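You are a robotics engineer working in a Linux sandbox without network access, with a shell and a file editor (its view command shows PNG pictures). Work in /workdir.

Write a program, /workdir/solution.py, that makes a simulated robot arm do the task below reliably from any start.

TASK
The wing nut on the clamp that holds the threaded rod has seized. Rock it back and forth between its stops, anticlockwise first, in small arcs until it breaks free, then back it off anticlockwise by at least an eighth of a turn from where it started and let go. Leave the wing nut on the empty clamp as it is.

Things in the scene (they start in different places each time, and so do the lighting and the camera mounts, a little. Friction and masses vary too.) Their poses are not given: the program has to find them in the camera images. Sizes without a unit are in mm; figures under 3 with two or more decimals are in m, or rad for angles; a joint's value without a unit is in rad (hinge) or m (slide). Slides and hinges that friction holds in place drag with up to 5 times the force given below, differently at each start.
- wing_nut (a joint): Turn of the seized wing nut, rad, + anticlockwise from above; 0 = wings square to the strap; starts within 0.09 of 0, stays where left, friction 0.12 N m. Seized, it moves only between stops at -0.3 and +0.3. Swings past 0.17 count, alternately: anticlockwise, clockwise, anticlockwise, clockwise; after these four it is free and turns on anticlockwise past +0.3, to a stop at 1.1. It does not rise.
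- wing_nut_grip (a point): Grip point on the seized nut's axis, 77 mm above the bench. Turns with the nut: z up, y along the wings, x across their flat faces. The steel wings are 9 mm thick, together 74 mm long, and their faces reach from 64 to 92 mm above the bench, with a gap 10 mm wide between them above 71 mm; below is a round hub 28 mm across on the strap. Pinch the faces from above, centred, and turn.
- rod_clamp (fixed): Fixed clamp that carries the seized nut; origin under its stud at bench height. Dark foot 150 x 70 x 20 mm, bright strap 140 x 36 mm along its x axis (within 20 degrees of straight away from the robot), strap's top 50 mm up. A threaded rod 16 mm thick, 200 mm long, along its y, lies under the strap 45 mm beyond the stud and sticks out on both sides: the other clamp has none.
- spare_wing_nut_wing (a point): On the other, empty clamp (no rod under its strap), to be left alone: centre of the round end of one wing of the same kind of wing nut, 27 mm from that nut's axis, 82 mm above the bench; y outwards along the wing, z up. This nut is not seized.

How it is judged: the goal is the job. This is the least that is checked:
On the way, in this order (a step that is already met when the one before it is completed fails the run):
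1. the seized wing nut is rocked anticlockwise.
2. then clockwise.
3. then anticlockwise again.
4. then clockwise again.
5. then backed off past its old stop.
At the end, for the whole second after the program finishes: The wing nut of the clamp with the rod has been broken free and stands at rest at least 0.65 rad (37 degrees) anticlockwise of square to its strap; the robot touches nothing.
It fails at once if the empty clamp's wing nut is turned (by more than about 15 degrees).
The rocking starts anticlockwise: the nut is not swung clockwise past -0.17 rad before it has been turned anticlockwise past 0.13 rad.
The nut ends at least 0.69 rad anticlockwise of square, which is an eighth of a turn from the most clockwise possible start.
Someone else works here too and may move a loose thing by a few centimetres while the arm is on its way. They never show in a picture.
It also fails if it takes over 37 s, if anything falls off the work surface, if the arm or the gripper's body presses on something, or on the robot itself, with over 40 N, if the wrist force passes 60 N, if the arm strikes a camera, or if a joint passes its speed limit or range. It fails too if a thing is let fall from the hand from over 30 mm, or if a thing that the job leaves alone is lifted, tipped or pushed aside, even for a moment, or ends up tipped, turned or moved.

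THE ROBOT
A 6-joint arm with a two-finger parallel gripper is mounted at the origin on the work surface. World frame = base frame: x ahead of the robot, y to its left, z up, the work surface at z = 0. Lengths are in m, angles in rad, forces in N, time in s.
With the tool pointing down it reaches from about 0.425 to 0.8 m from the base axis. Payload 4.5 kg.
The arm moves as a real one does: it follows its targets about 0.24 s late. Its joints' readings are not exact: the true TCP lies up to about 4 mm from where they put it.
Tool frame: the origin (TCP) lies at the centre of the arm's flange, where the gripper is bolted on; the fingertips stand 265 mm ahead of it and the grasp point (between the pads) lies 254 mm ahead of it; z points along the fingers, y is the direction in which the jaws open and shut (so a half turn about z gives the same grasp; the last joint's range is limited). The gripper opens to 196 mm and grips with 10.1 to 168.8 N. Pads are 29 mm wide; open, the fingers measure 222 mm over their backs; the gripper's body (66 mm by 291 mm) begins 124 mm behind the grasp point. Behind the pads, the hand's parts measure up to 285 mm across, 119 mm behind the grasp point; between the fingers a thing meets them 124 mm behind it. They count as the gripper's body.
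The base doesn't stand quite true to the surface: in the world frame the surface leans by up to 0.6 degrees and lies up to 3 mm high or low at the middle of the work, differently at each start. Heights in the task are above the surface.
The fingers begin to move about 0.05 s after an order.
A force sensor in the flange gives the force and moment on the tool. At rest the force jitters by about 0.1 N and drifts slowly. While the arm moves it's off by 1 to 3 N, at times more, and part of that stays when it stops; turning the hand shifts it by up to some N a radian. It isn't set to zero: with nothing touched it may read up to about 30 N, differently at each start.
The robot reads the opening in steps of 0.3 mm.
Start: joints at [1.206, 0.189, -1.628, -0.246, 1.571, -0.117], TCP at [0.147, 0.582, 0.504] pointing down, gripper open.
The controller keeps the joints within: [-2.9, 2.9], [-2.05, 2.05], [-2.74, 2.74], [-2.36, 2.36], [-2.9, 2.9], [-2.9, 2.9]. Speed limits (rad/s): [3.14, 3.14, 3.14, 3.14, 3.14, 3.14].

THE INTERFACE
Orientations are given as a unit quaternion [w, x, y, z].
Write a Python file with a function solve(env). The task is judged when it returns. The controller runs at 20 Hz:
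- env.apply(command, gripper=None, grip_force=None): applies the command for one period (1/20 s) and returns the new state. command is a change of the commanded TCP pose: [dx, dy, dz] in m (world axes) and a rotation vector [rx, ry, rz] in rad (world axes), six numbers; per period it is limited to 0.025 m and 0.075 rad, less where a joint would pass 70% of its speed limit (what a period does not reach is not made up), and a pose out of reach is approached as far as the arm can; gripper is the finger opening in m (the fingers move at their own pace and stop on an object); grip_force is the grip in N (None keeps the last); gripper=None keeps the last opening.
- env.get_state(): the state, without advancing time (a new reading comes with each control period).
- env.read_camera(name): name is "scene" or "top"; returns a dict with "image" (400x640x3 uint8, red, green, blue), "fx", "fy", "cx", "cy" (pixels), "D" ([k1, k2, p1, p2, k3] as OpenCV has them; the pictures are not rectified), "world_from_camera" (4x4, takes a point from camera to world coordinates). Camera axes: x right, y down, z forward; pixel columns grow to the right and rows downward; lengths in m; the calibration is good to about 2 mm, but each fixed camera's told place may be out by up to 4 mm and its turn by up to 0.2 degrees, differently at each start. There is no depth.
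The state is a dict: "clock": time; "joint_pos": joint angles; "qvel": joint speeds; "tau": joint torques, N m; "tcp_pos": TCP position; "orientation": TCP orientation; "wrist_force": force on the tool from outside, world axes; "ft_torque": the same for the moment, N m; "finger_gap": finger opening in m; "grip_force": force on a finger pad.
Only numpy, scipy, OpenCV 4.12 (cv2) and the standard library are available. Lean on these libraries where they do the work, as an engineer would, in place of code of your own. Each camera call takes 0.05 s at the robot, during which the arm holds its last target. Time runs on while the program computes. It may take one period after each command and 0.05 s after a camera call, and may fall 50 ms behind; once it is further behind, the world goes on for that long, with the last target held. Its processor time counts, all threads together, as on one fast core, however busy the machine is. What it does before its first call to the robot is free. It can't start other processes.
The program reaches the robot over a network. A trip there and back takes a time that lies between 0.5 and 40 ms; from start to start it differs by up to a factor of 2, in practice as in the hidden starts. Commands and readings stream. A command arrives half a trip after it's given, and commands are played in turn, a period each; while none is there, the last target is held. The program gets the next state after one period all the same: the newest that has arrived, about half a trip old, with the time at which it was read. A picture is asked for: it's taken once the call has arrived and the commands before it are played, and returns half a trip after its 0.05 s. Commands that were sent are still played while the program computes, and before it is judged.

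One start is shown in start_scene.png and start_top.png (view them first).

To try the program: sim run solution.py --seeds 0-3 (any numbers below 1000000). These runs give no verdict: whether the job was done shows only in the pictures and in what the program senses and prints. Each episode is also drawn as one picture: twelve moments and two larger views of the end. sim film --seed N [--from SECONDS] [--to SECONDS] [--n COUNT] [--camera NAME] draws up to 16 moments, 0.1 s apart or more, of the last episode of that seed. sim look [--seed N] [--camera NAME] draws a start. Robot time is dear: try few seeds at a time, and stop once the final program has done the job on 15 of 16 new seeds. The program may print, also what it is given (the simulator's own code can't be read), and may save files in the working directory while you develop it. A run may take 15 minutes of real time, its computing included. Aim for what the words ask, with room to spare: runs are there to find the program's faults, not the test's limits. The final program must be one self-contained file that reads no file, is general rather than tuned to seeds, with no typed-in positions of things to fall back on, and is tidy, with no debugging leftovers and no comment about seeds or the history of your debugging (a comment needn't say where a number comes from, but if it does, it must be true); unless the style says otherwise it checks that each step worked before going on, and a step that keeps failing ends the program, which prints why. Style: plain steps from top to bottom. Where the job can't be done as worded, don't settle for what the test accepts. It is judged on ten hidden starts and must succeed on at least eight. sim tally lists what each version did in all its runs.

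View /workdir/start_scene.png

View /workdir/start_top.png

```bash
cd /workdir; ls -la; sim --help; sim run --help; sim look --help; nproc
```

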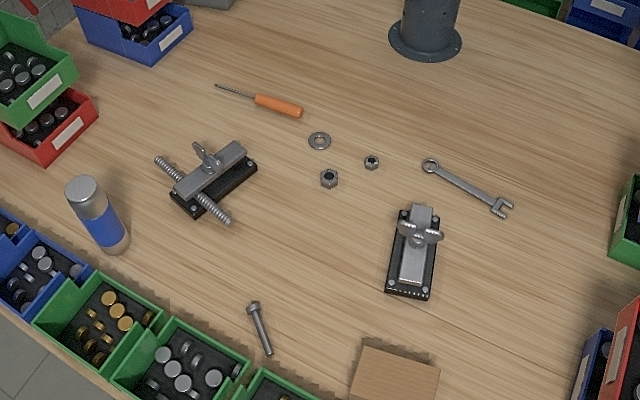

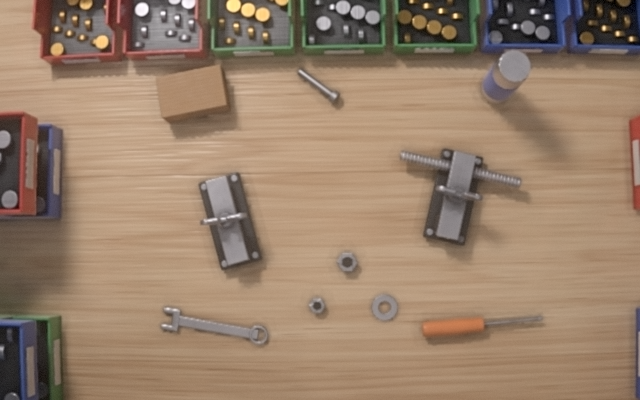

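```text
total 732
drwxr-xr-x  3 agent agent   4096 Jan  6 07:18 .
drwxr-xr-x 23 root  root    4096 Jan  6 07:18 ..
drwxr-xr-x  2 agent agent   4096 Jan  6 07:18 pics
-rw-r--r--  1 agent agent 414381 Jan  1  1970 start_scene.png
-rw-r--r--  1 agent agent 317690 Jan  1  1970 start_top.png
usage: sim [-h] {run,look,film,tally} ...

positional arguments:
  {run,look,film,tally}

options:
  -h, --help            show this help message and exit
usage: sim run [-h] [--seeds SEEDS] [--film] program

positional arguments:
  program

options:
  -h, --help     show this help message and exit
  --seeds SEEDS
  --film
usage: sim look [-h] [--seed SEED] [--camera CAMERA]

options:
  -h, --help       show this help message and exit
  --seed SEED
  --camera CAMERA
4
```

```bash
cd /workdir; ls pics; for s in 1 2 3; do sim look --seed $s; done; sim look --seed 4 --camera top; ls -la pics; python3 -c "import cv2,scipy,numpy;print(cv2.__version__,scipy.__version__,numpy.__version__)"
```

```text
picture: /workdir/pics/look_1.png
picture: /workdir/pics/look_2.png
picture: /workdir/pics/look_3.png
picture: /workdir/pics/look_4.png
total 1532
drwxr-xr-x 2 agent agent   4096 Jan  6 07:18 .
drwxr-xr-x 3 agent agent   4096 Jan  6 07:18 ..
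-rw-r--r-- 1 agent agent 407025 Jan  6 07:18 look_1.png
-rw-r--r-- 1 agent agent 411145 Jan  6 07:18 look_2.png
-rw-r--r-- 1 agent agent 415110 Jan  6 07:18 look_3.png
-rw-r--r-- 1 agent agent 318961 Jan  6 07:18 look_4.png
4.12.0 1.16.1 2.3.5
```

```bash
cd /workdir; mkdir -p data; cat > cap.py <<'E'
import numpy as np, pickle, time, os
def solve(env):
    s=env.get_state()
    out={'state':s}
    for n in ('top','scene'):
        out[n]=[env.read_camera(n) for _ in range(2)]
    k=len(os.listdir('/workdir/data'))
    pickle.dump(out,open('/workdir/data/c%d_%d.pkl'%(k,os.getpid()),'wb'))
    print(k,s)
    for n in ('top','scene'):
        print({a:b for a,b in out[n][0].items() if a!='image'})
E
sim run cap.py --seeds 0-0; ls data pics
```

```text
seed 0: ran (1.53 s)
  peaks (forces smoothed over 0.04 s; joint_speed as a share of its limit): {'wrist_N': 0.03, 'joint_speed': 0.0}
  printed:
    0 {'clock': 0.0, 'joint_pos': array([ 1.20598854,  0.18887357, -1.62874836, -0.24561641,  1.5708025 ,
           -0.11703145]), 'qvel': array([ 0.00094562, -0.00116241, -0.0016383 , -0.00033909, -0.00160299,
            0.00026788]), 'tau': array([-3.32083104e-02, -4.30246281e+01,  2.91912096e+01, -8.20599767e+00,
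           -2.38420865e-02,  8.60047579e-03]), 'tcp_pos': array([0.14711075, 0.58157978, 0.5032655 ]), 'orientation': array([ 3.10521371e-04,  7.89065384e-01,  6.14308924e-01, -5.18769271e-04]), 'wrist_force': array([  4.25118383,   7.54656069, -12.60066961]), 'ft_torque': array([ 0.19714292, -0.24930783, -0.08202532]), 'grip_force': 0.0, 'finger_gap': 0.19656}
    {'fx': 748.3500940107925, 'fy': 748.3500940107925, 'cx': 329.8052532903734, 'cy': 199.6214390212504, 'D': array([-0.22775275,  0.        ,  0.        ,  0.        ,  0.        ]), 'world_from_camera': array([[-0.00592687, -0.99603662,  0.08874646,  0.45868068],
           [-0.99997693,  0.00619785,  0.00277813, -0.00145826],
           [-0.00331716, -0.08872794, -0.99605037,  1.21489787],
           [ 0.        ,  0.        ,  0.        ,  1.        ]])}
    {'fx': 511.68165546899905, 'fy': 511.68165546899905, 'cx': 323.5555651352381, 'cy': 198.0985256907787, 'D': array([-0.14500955,  0.        ,  0.        ,  0.        ,  0.        ]), 'world_from_camera': array([[-0.57797442,  0.67500463, -0.45860039,  0.91695267],
           [ 0.81598519,  0.48537864, -0.31396776,  0.2695171 ],
           [ 0.01066514, -0.55567646, -0.83133022,  0.7401216 ],
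           [ 0.        ,  0.        ,  0.        ,  1.        ]])}
1 run
data:
c0_1061.pkl

pics:
look_1.png
look_2.png
look_3.png
look_4.png
```

```bash
cd /workdir; sed -i '/print/d;/for n in (.top.,.scene.):$/{n;}' cap.py; cat > cap.py <<'E'
import numpy as np, pickle, time, os
def solve(env):
    s=env.get_state()
    out={'state':s}
    for n in ('top','scene'):
        out[n]=[env.read_camera(n) for _ in range(2)]
    pickle.dump(out,open('/workdir/data/c%d_%d.pkl'%(time.time()*1000%1e9,os.getpid()),'wb'))
E
sim run cap.py --seeds 1-11 | tail -4; ls data pics
cat > mont.py <<'E'
import pickle,glob,cv2,numpy as np
fs=sorted(glob.glob('data/c*.pkl'))
for n in('top','scene'):
    ims=[pickle.load(open(f,'rb'))[n][0]['image'][...,::-1] for f in fs[:12]]
    cv2.imwrite('m_%s.png'%n,np.vstack([np.hstack(ims[i:i+3]) for i in range(0,12,3)]))
E
python3 mont.py
```

View /workdir/m_top.png

View /workdir/m_scene.png

```text
  peaks (forces smoothed over 0.04 s; joint_speed as a share of its limit): {'wrist_N': 0.03, 'joint_speed': 0.0}
seed 11: ran (1.54 s)
  peaks (forces smoothed over 0.04 s; joint_speed as a share of its limit): {'wrist_N': 0.03, 'joint_speed': 0.0}
11 run
data:
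c0_1061.pkl
c219943443_1261.pkl
c219943443_1262.pkl
c219943443_1264.pkl
c219943476_1260.pkl
c219947070_1954.pkl
c219947203_1957.pkl
c219947216_1951.pkl
c219947240_1948.pkl
c219950450_2636.pkl
c219950452_2639.pkl
c219950456_2642.pkl

pics:
look_1.png
look_2.png
look_3.png
look_4.png
```

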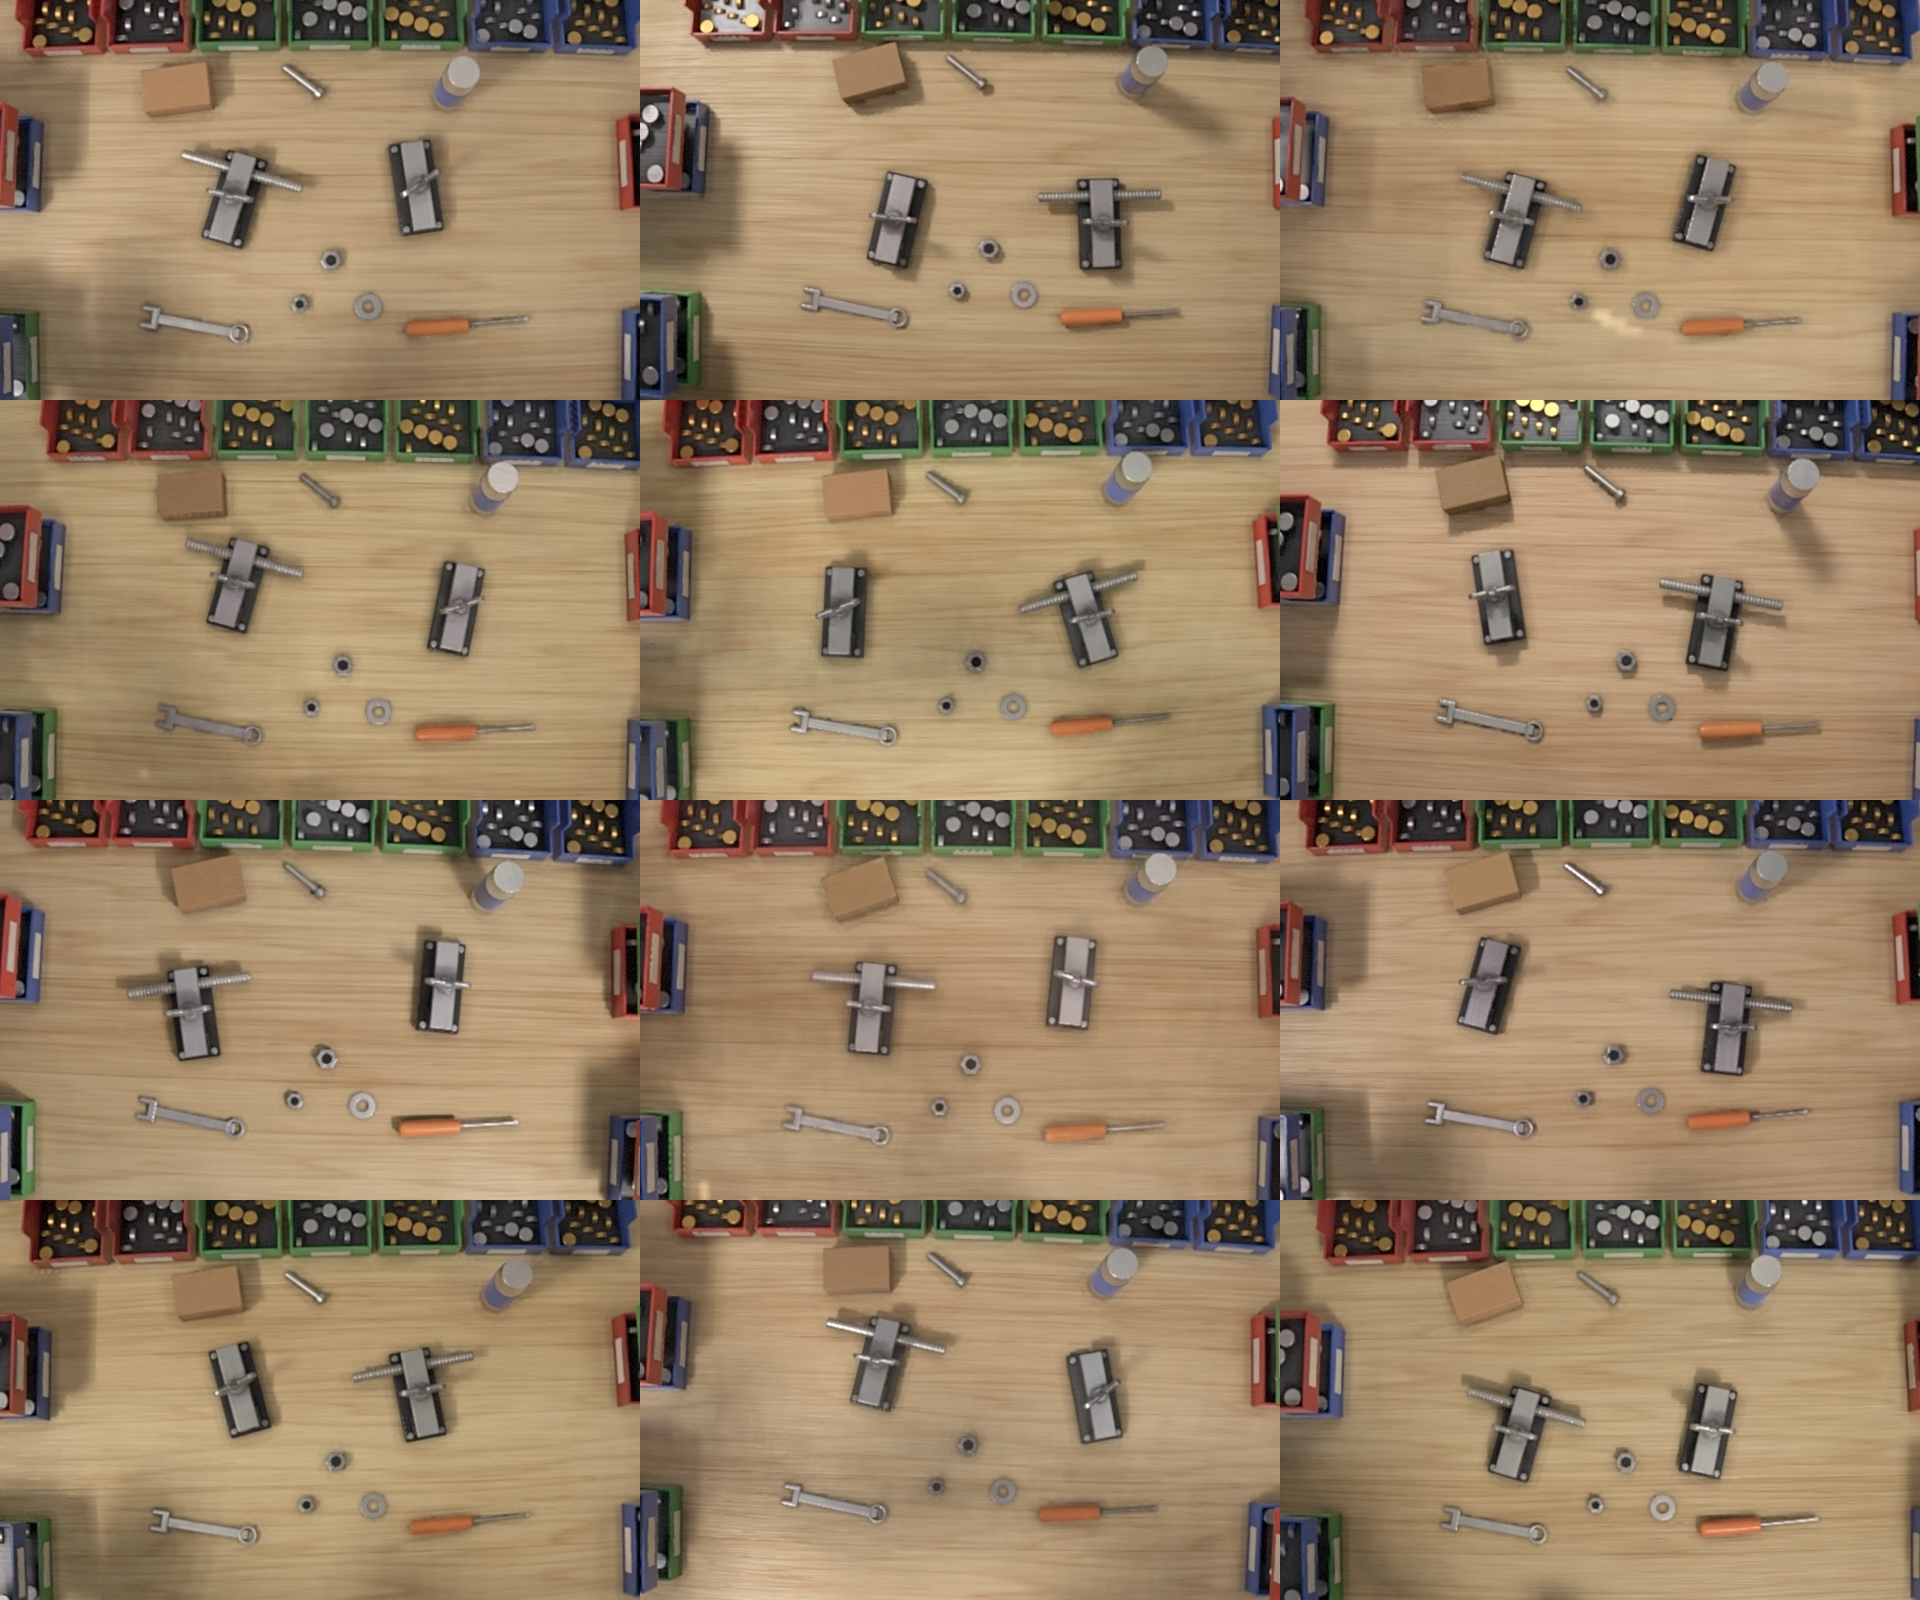

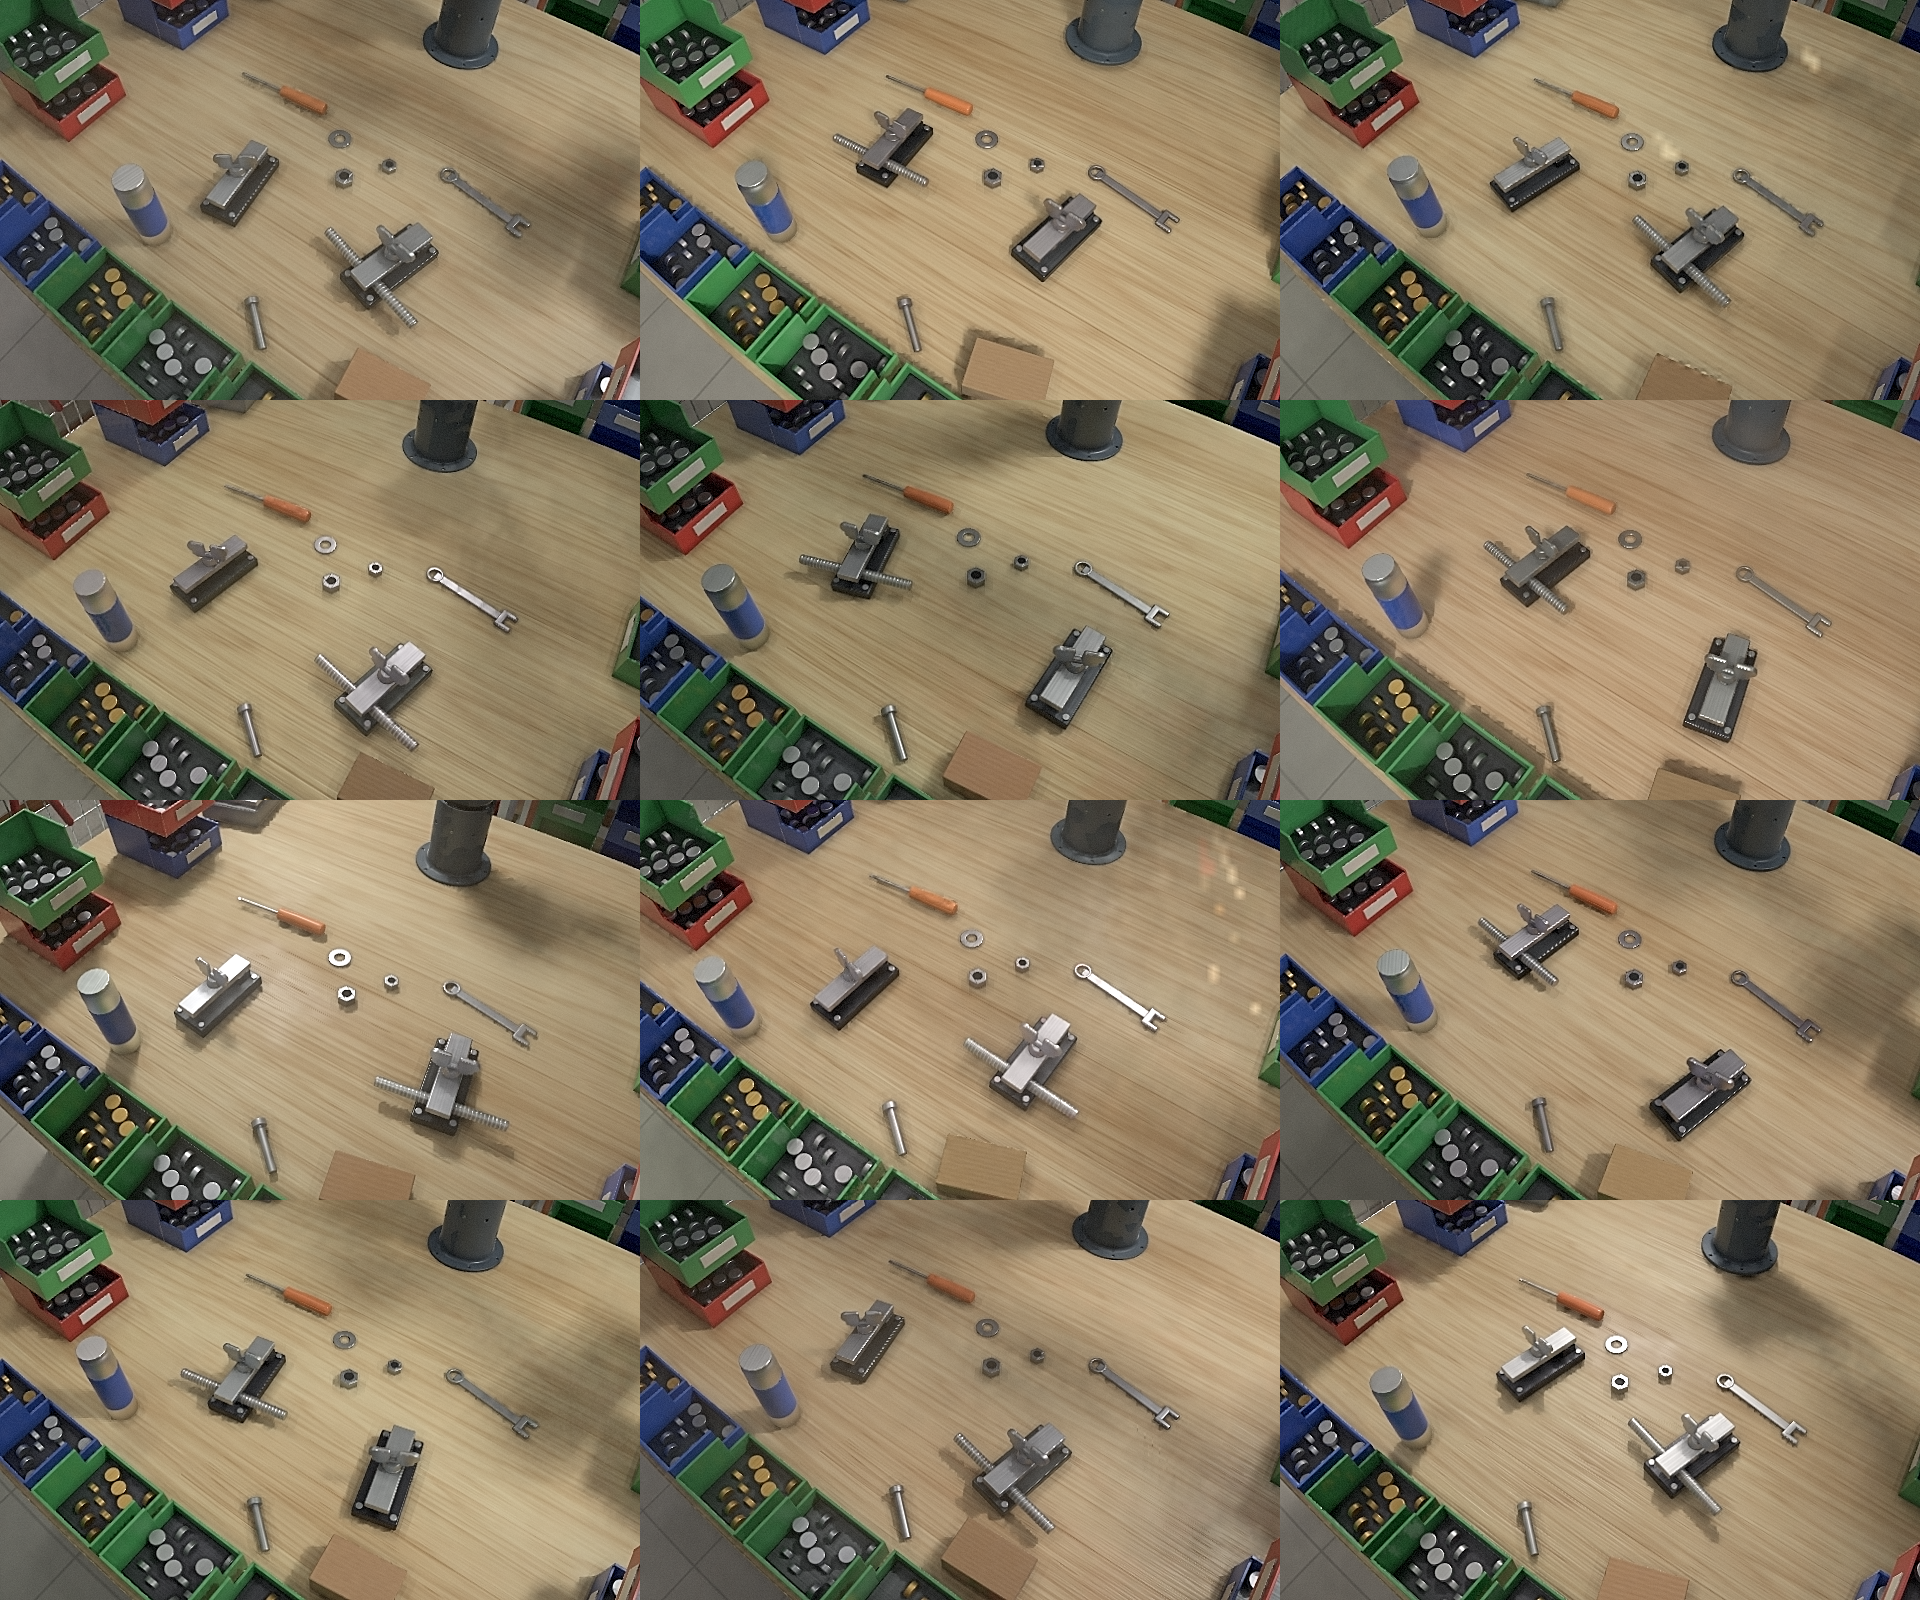

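```bash
cd /workdir; cat > vis0.py <<'E'
import pickle,glob,cv2,numpy as np
def project(c,P):
    T=np.linalg.inv(c['world_from_camera']); q=P@T[:3,:3].T+T[:3,3]
    n=q[...,:2]/q[...,2:]; r2=(n**2).sum(-1,keepdims=True)
    return n*(1+c['D'][0]*r2)*[c['fx'],c['fy']]+[c['cx'],c['cy']]
fs=sorted(glob.glob('data/c*.pkl'))
rows=[]
for f in fs[:12]:
    d=pickle.load(open(f,'rb'))
    c=d['top'][0]
    xs=np.arange(.75,.4,-.001); ys=np.arange(.35,-.35,-.001)
    X,Y=np.meshgrid(xs,ys,indexing='ij')
    uv=project(c,np.stack([X,Y,0*X+.05],-1)).astype('f4')
    rows.append(cv2.remap(c['image'][...,::-1],uv[...,0],uv[...,1],cv2.INTER_CUBIC))
    print(np.abs(d['top'][0]['image'].astype(int)-d['top'][1]['image']).std(), c['world_from_camera'][:3,3],c['D'],c['fx'])
cv2.imwrite('a.png',np.vstack([np.hstack(rows[i:i+3]) for i in range(0,12,3)]))
d=pickle.load(open(fs[0],'rb'))
a=cv2.resize(d['top'][0]['image'][130:260,170:320,::-1],None,fx=6,fy=6,interpolation=cv2.INTER_CUBIC)
b=cv2.resize(d['scene'][0]['image'][205:335,305:455,::-1],None,fx=6,fy=6,interpolation=cv2.INTER_CUBIC)
cv2.imwrite('b.png',np.hstack([a,b]))
E
python3 vis0.py
```

View /workdir/a.png

View /workdir/b.png

```text
1.4642231136608848 [ 0.45868068 -0.00145826  1.21489787] [-0.22775275  0.          0.          0.          0.        ] 748.3500940107925
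1.439668095511354 [0.45409301 0.01254792 1.23604732] [-0.22775275  0.          0.          0.          0.        ] 748.3500940107925
1.4565571601635026 [0.44988223 0.02363172 1.23953766] [-0.22775275  0.          0.          0.          0.        ] 748.3500940107925
1.4330996388060484 [0.45197267 0.00495313 1.24113698] [-0.22775275  0.          0.          0.          0.        ] 748.3500940107925
1.413648133231736 [0.45278824 0.01548059 1.23631501] [-0.22775275  0.          0.          0.          0.        ] 748.3500940107925
1.4443871109487776 [ 0.43644049 -0.00288826  1.21859236] [-0.22775275  0.          0.          0.          0.        ] 748.3500940107925
1.5217454785046072 [0.47715354 0.0258877  1.23028047] [-0.22775275  0.          0.          0.          0.        ] 748.3500940107925
1.3933297352234835 [ 0.48979218 -0.00188689  1.2293831 ] [-0.22775275  0.          0.          0.          0.        ] 748.3500940107925
1.5489849612340088 [0.45350747 0.01617219 1.22482888] [-0.22775275  0.          0.          0.          0.        ] 748.3500940107925
1.6145935651342256 [0.45982773 0.01838604 1.23852041] [-0.22775275  0.          0.          0.          0.        ] 748.3500940107925
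1.4088043622872115 [0.48759076 0.00439532 1.24562761] [-0.22775275  0.          0.          0.          0.        ] 748.3500940107925
1.459360064439897 [0.44562332 0.0117493  1.24156526] [-0.22775275  0.          0.          0.          0.        ] 748.3500940107925
```

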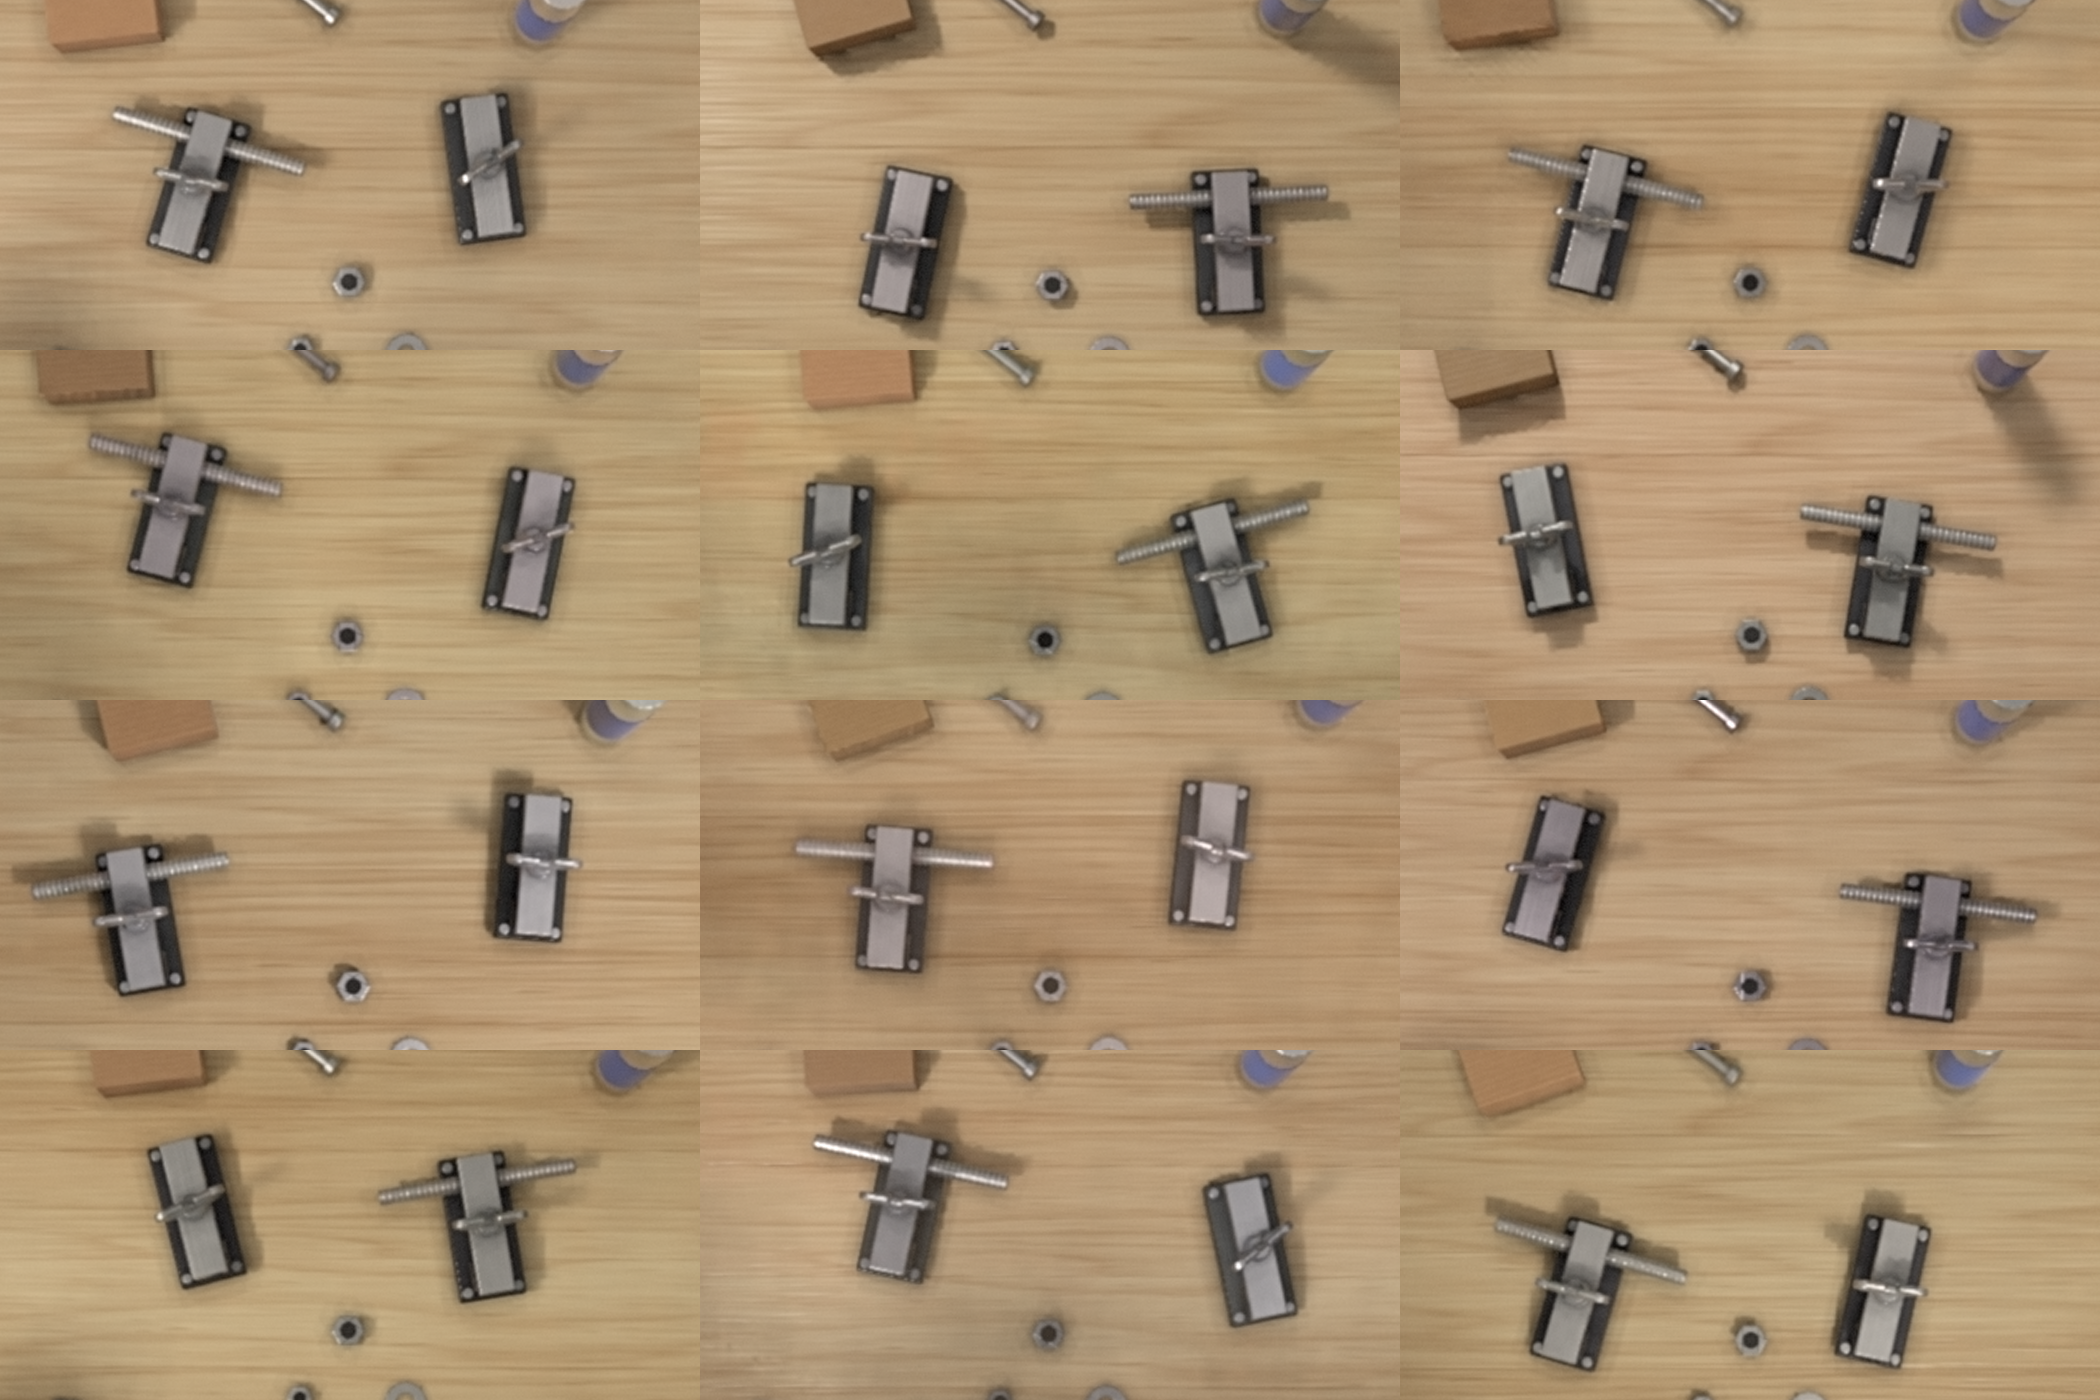

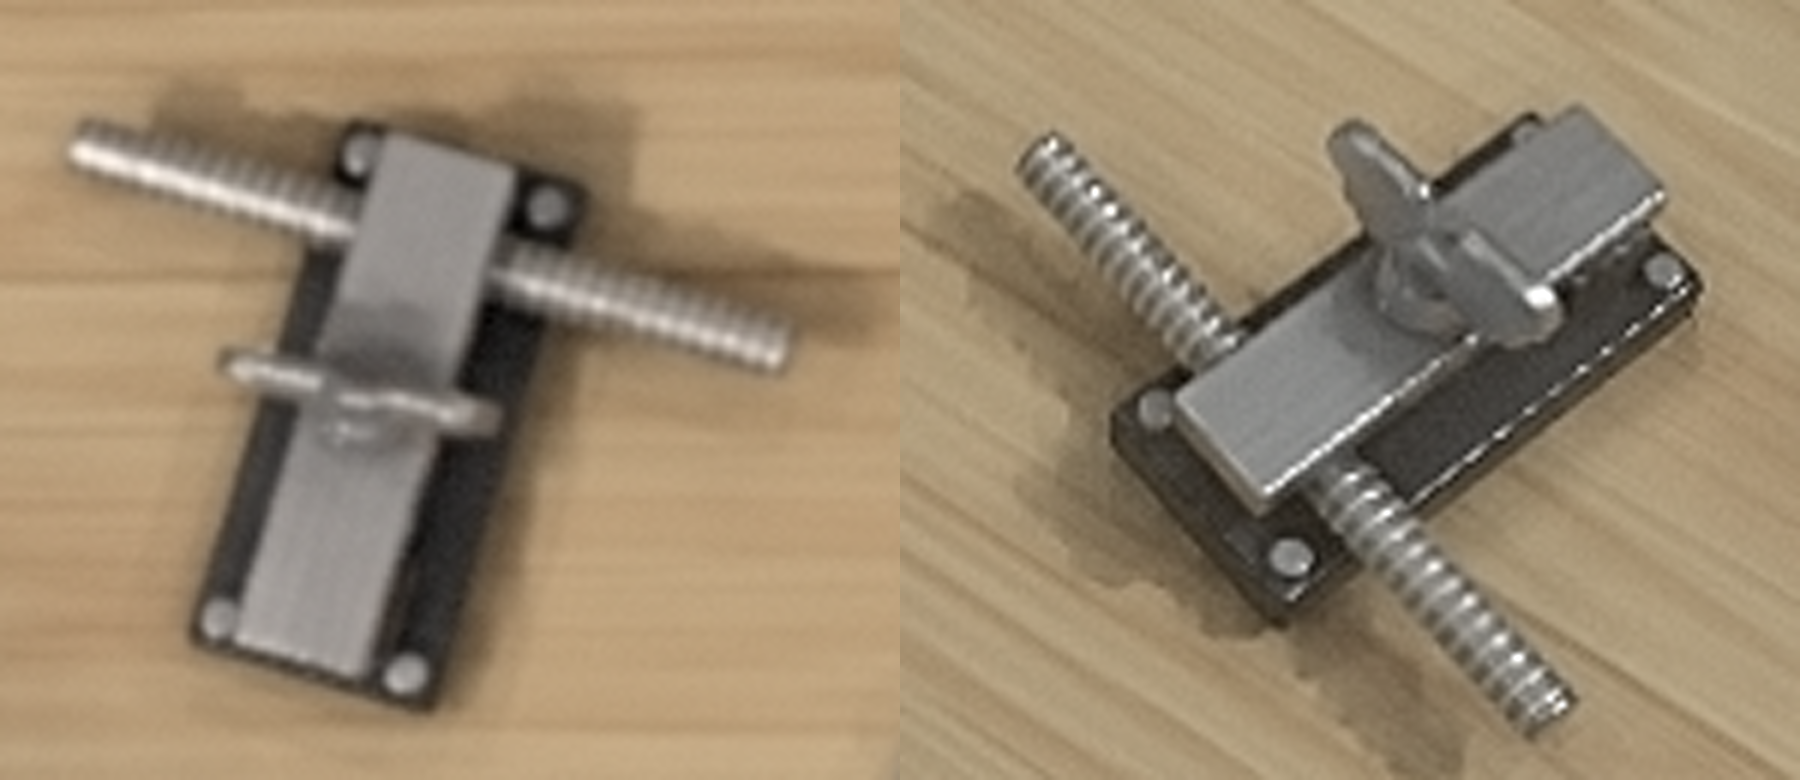

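```bash
cd /workdir; cat > vis.py <<'E'
import cv2
import numpy as np
from scipy.ndimage import map_coordinates
from scipy.optimize import minimize

FOOT = (0.150, 0.070, 0.020)      # length, width, height of its top
STRAP = (0.140, 0.036, 0.050)
ROD_X, ROD_Z = 0.045, 0.030
WING_TOP = 0.092


class Picture:
    """A top-camera picture that is sampled at world points."""

    def __init__(self, shot):
        self.shot = shot
        self.camera_from_world = np.linalg.inv(shot["world_from_camera"])
        self.eye = shot["world_from_camera"][:3, 3]
        rgb = cv2.GaussianBlur(shot["image"].astype(np.float32), (0, 0), 0.6)
        grey, yellow = rgb.mean(axis=2), rgb[..., 0] - rgb[..., 2]
        # Both are about 1 on the wooden bench; steel and the dark foot have next to no yellow.
        self.bright = grey / np.median(grey)
        self.yellow = yellow / np.median(yellow)

    def sample(self, channel, points):
        s = self.shot
        p = points.reshape(-1, 3) @ self.camera_from_world[:3, :3].T + self.camera_from_world[:3, 3]
        lens = np.array([[s["fx"], 0, s["cx"]], [0, s["fy"], s["cy"]], [0, 0, 1]])
        uv = cv2.projectPoints(p, np.zeros(3), np.zeros(3), lens, np.asarray(s["D"]))[0][:, 0]
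        return map_coordinates(channel, uv.T[::-1], order=1, cval=1.0).reshape(points.shape[:-1])


def on_clamp(pose, x, y, z):
    """World points from coordinates in the frame of a clamp at pose = (x, y, heading)."""
    c, s = np.cos(pose[2]), np.sin(pose[2])
    return np.stack(np.broadcast_arrays(pose[0] + c * x - s * y, pose[1] + s * x + c * y, z), axis=-1)


def clamp_candidates(picture):
    """Rough poses of the grey patches within reach that are the size of a clamp's foot."""
    cell = 0.003
    xs, ys = np.arange(0.25, 0.85, cell), np.arange(-0.5, 0.5, cell)
    plan = picture.sample(picture.yellow, on_clamp((0, 0, 0), xs[None, :], ys[:, None], FOOT[2]))
    disc = cv2.getStructuringElement(cv2.MORPH_ELLIPSE, (11, 11))
    found = []
    for level in (0.3, 0.4, 0.5):
        mask = cv2.morphologyEx((plan < level).astype(np.uint8), cv2.MORPH_CLOSE, np.ones((3, 3), np.uint8))
        mask = cv2.morphologyEx(mask, cv2.MORPH_OPEN, disc)
        for contour in cv2.findContours(mask, cv2.RETR_EXTERNAL, cv2.CHAIN_APPROX_SIMPLE)[0]:
            (col, row), (a, b), degrees = cv2.minAreaRect(contour)
            heading = (np.radians(degrees + (90 if b > a else 0)) + np.pi / 2) % np.pi - np.pi / 2
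            pose = np.array([xs[0] + col * cell, ys[0] + row * cell, heading])
            sized = abs(max(a, b) * cell - FOOT[0]) < 0.03 and abs(min(a, b) * cell - FOOT[1]) < 0.03
            if sized and all(np.linalg.norm(pose[:2] - other[:2]) > 0.05 for other in found):
                found.append(pose)
    return found


def edge_contrast(picture, pose, half_step):
    """Contrast across the strap's long sides and across the foot's ends, for a clamp at pose."""
    side = np.array([-1.0, 1.0])[:, None, None]
    step = np.array([-half_step, half_step])[None, :, None]
    along = np.r_[np.linspace(-0.055, -0.018, 14), np.linspace(0.018, 0.032, 6), np.linspace(0.056, 0.068, 4)]
    strap = picture.sample(picture.bright, on_clamp(pose, along, side * (STRAP[1] / 2 + step), STRAP[2]))
    # An end of the foot that faces the camera shows its lower edge against the bench.
    eye_x = (picture.eye[:2] - pose[:2]) @ [np.cos(pose[2]), np.sin(pose[2])]
    end_z = np.where(side * eye_x > FOOT[0] / 2, 0.0, FOOT[2])
    across = np.linspace(-0.03, 0.03, 13)
    foot = picture.sample(picture.yellow, on_clamp(pose, side * (FOOT[0] / 2 + step), across, end_z))
    return np.mean(strap[:, 0] - strap[:, 1]), np.mean(foot[:, 1] - foot[:, 0])


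def fit_clamp(picture, pose):
    """Slides the clamp's outline onto the edges in the picture, coarsely and then finely."""
    for half_step in (0.006, 0.002):
        simplex = pose + np.vstack([np.zeros(3), np.diag([1, 1, 15]) * half_step])
        pose = minimize(lambda p: -sum(edge_contrast(picture, p, half_step)), pose, method="Nelder-Mead",
                        options={"initial_simplex": simplex, "xatol": 2e-4, "fatol": 1e-3}).x
    return pose


def rod_cover(picture, pose):
    """Share of the rod's place that looks like steel, on the side of the clamp where it is less."""
    y = np.array([[-1.0], [1.0]]) * np.linspace(0.05, 0.09, 15)
    on, before, behind = (picture.sample(picture.yellow, on_clamp(pose, ROD_X + dx, y, ROD_Z))
                          for dx in (0.0, -0.02, 0.02))
    return np.mean(on < 0.3 * (before + behind), axis=1).min()


def nut_turn(picture, pose):
    """Turn of the wings from square to the strap: the line along which they stand out most."""
    turns = np.arange(-0.5, 1.25, 0.01)
    radii = np.r_[np.linspace(-0.034, -0.016, 10), np.linspace(0.016, 0.034, 10)]
    across = np.array([-0.008, -0.002, 0.002, 0.008])[:, None]
    points = np.array([on_clamp(pose + [0, 0, turn], across, radii, WING_TOP - 0.004) for turn in turns])
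    b = picture.sample(picture.bright, points)
    ridge = ((b[:, 1] + b[:, 2]) / 2 - np.maximum(b[:, 0], b[:, 3])).mean(axis=1)
    return turns[ridge.argmax()], ridge.max()
E
cat > tv.py <<'E'
import pickle,glob,time,sys
from vis import *
tiles=[]
for f in sorted(glob.glob('data/c*.pkl')):
    d=pickle.load(open(f,'rb')); t=time.process_time()
    P=Picture(d['top'][0]); c=clamp_candidates(P)
    print(f,len(c))
    for p0 in c:
        p=fit_clamp(P,p0); tn=nut_turn(P,p)
        print('  ',p.round(4),(p-p0).round(3),np.round(edge_contrast(P,p,.003),2),rod_cover(P,p),np.round(tn,2))
        g=np.arange(.11,-.11,-.0007)
        def plan(z): return P.sample(P.bright,on_clamp(p,g[:,None],g[None,:],z))
        im=cv2.cvtColor(np.clip(plan(.05)*150,0,255).astype('u1'),cv2.COLOR_GRAY2BGR)
        def px(x,y,z):
            w=on_clamp(p,x,y,z); w=P.eye+(w-P.eye)*(P.eye[2]-.05)/(P.eye[2]-z); r=w[:2]-p[:2]; cs,sn=np.cos(p[2]),np.sin(p[2])
            return (int(round((.11-(-sn*r[0]+cs*r[1]))/.0007)),int(round((.11-(cs*r[0]+sn*r[1]))/.0007)))
        for B,col in((STRAP,(0,0,255)),(FOOT,(0,255,0))):
            cv2.polylines(im,[np.array([px(a*B[0]/2,b*B[1]/2,B[2]) for a,b in((1,1),(1,-1),(-1,-1),(-1,1))])],True,col)
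        cv2.line(im,px(-.037*np.sin(tn[0]),.037*np.cos(tn[0]),.088),px(.037*np.sin(tn[0]),-.037*np.cos(tn[0]),.088),(255,0,0))
        tiles.append(im)
    print('   t',time.process_time()-t)
tiles=tiles[:24]
cv2.imwrite('a.png',np.vstack([np.hstack(tiles[i:i+6]) for i in range(0,24,6)]))
E
python3 tv.py
```

View /workdir/a.png

```text
data/c0_1061.pkl 2
   [ 0.5678  0.1555 -0.2968] [ 0.     0.002 -0.005] [0.68 0.46] 1.0 [0.07 0.37]
   [ 0.585  -0.1364  0.1379] [-0.     0.001  0.005] [0.73 0.48] 0.0 [0.44 0.28]
   t 0.523896997
data/c219943443_1261.pkl 2
   [ 0.5084  0.1489 -0.2041] [ 0.     0.001 -0.007] [0.7  0.41] 0.0 [0.11 0.28]
   [ 0.509  -0.1826  0.0516] [-0.    -0.001  0.052] [0.63 0.41] 1.0 [-0.07  0.25]
   t 0.5103387500000001
data/c219943443_1262.pkl 2
   [ 0.5297  0.1567 -0.2469] [-0.     0.001  0.019] [0.69 0.45] 1.0 [0.02 0.31]
   [ 0.5633 -0.155  -0.2665] [ 0.001 -0.001 -0.   ] [0.62 0.47] 0.0 [0.26 0.31]
   t 0.437121286
data/c219943443_1264.pkl 2
   [ 0.5936  0.1779 -0.2585] [-0.     0.001  0.008] [0.6  0.43] 1.0 [0.02 0.22]
   [ 0.5597 -0.1828 -0.1898] [-0.    -0.     0.008] [0.61 0.41] 0.0 [0.48 0.15]
   t 0.4538825099999997
data/c219943476_1260.pkl 2
   [ 0.5461  0.22   -0.0614] [ 0.001 -0.001 -0.009] [0.52 0.41] 0.0 [0.42 0.17]
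   [ 0.5263 -0.1761  0.2728] [-0.     0.002 -0.015] [0.62 0.41] 1.0 [-0.08  0.21]
   t 0.4904745959999999
data/c219947070_1954.pkl 2
   [0.5633 0.2094 0.1953] [ 0.001  0.    -0.002] [0.54 0.39] 0.0 [0.03 0.25]
   [ 0.5305 -0.1422 -0.1602] [0.    0.    0.005] [0.57 0.38] 1.0 [-0.02  0.28]
   t 0.44519188099999996
data/c219947203_1957.pkl 2
   [0.5318 0.2151 0.1643] [-0.    -0.002  0.022] [0.67 0.43] 1.0 [0.01 0.42]
   [ 0.5859 -0.1884 -0.0698] [-0.001 -0.001  0.01 ] [0.74 0.44] 0.0 [0.   0.39]
   t 0.45936332099999966
data/c219947216_1951.pkl 3
   [ 0.5527  0.1607 -0.0794] [-0.001  0.     0.02 ] [0.61 0.36] 1.0 [-0.05  0.44]
   [ 0.598  -0.1633 -0.097 ] [-0.002  0.     0.014] [0.58 0.36] 0.0 [-0.15  0.36]
   [ 0.8061 -0.305  -1.9205] [-0.003  0.012 -0.35 ] [0.09 0.15] 0.0 [-0.33  0.05]
   t 0.6665156640000003
data/c219947240_1948.pkl 2
   [ 0.5802  0.2014 -0.2803] [ 0.     0.001 -0.002] [0.64 0.45] 0.0 [0.28 0.12]
   [ 0.5043 -0.1844 -0.1279] [-0.001  0.    -0.017] [0.67 0.46] 1.0 [0.09 0.27]
   t 0.46672083799999964
data/c219950450_2636.pkl 2
   [0.5928 0.1573 0.2453] [0.001 0.001 0.   ] [0.68 0.48] 0.0 [0.18 0.26]
   [ 0.5764 -0.1352  0.1695] [-0.     0.001  0.028] [0.71 0.45] 1.0 [-0.01  0.32]
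   t 0.4758494869999996
data/c219950452_2639.pkl 2
   [ 0.5964  0.1497 -0.2167] [-0.001 -0.001  0.05 ] [0.46 0.41] 1.0 [0.09 0.37]
   [ 0.5517 -0.2054  0.2063] [-0.001  0.001  0.009] [0.62 0.44] 0.0 [0.44 0.12]
   t 0.4732688620000003
data/c219950456_2642.pkl 2
   [ 0.508   0.1734 -0.2853] [-0.002 -0.002  0.027] [0.68 0.39] 1.0 [0.02 0.39]
   [ 0.5105 -0.1364 -0.2171] [-0.    -0.001  0.002] [0.7  0.39] 0.0 [0.11 0.49]
   t 0.50836989
```

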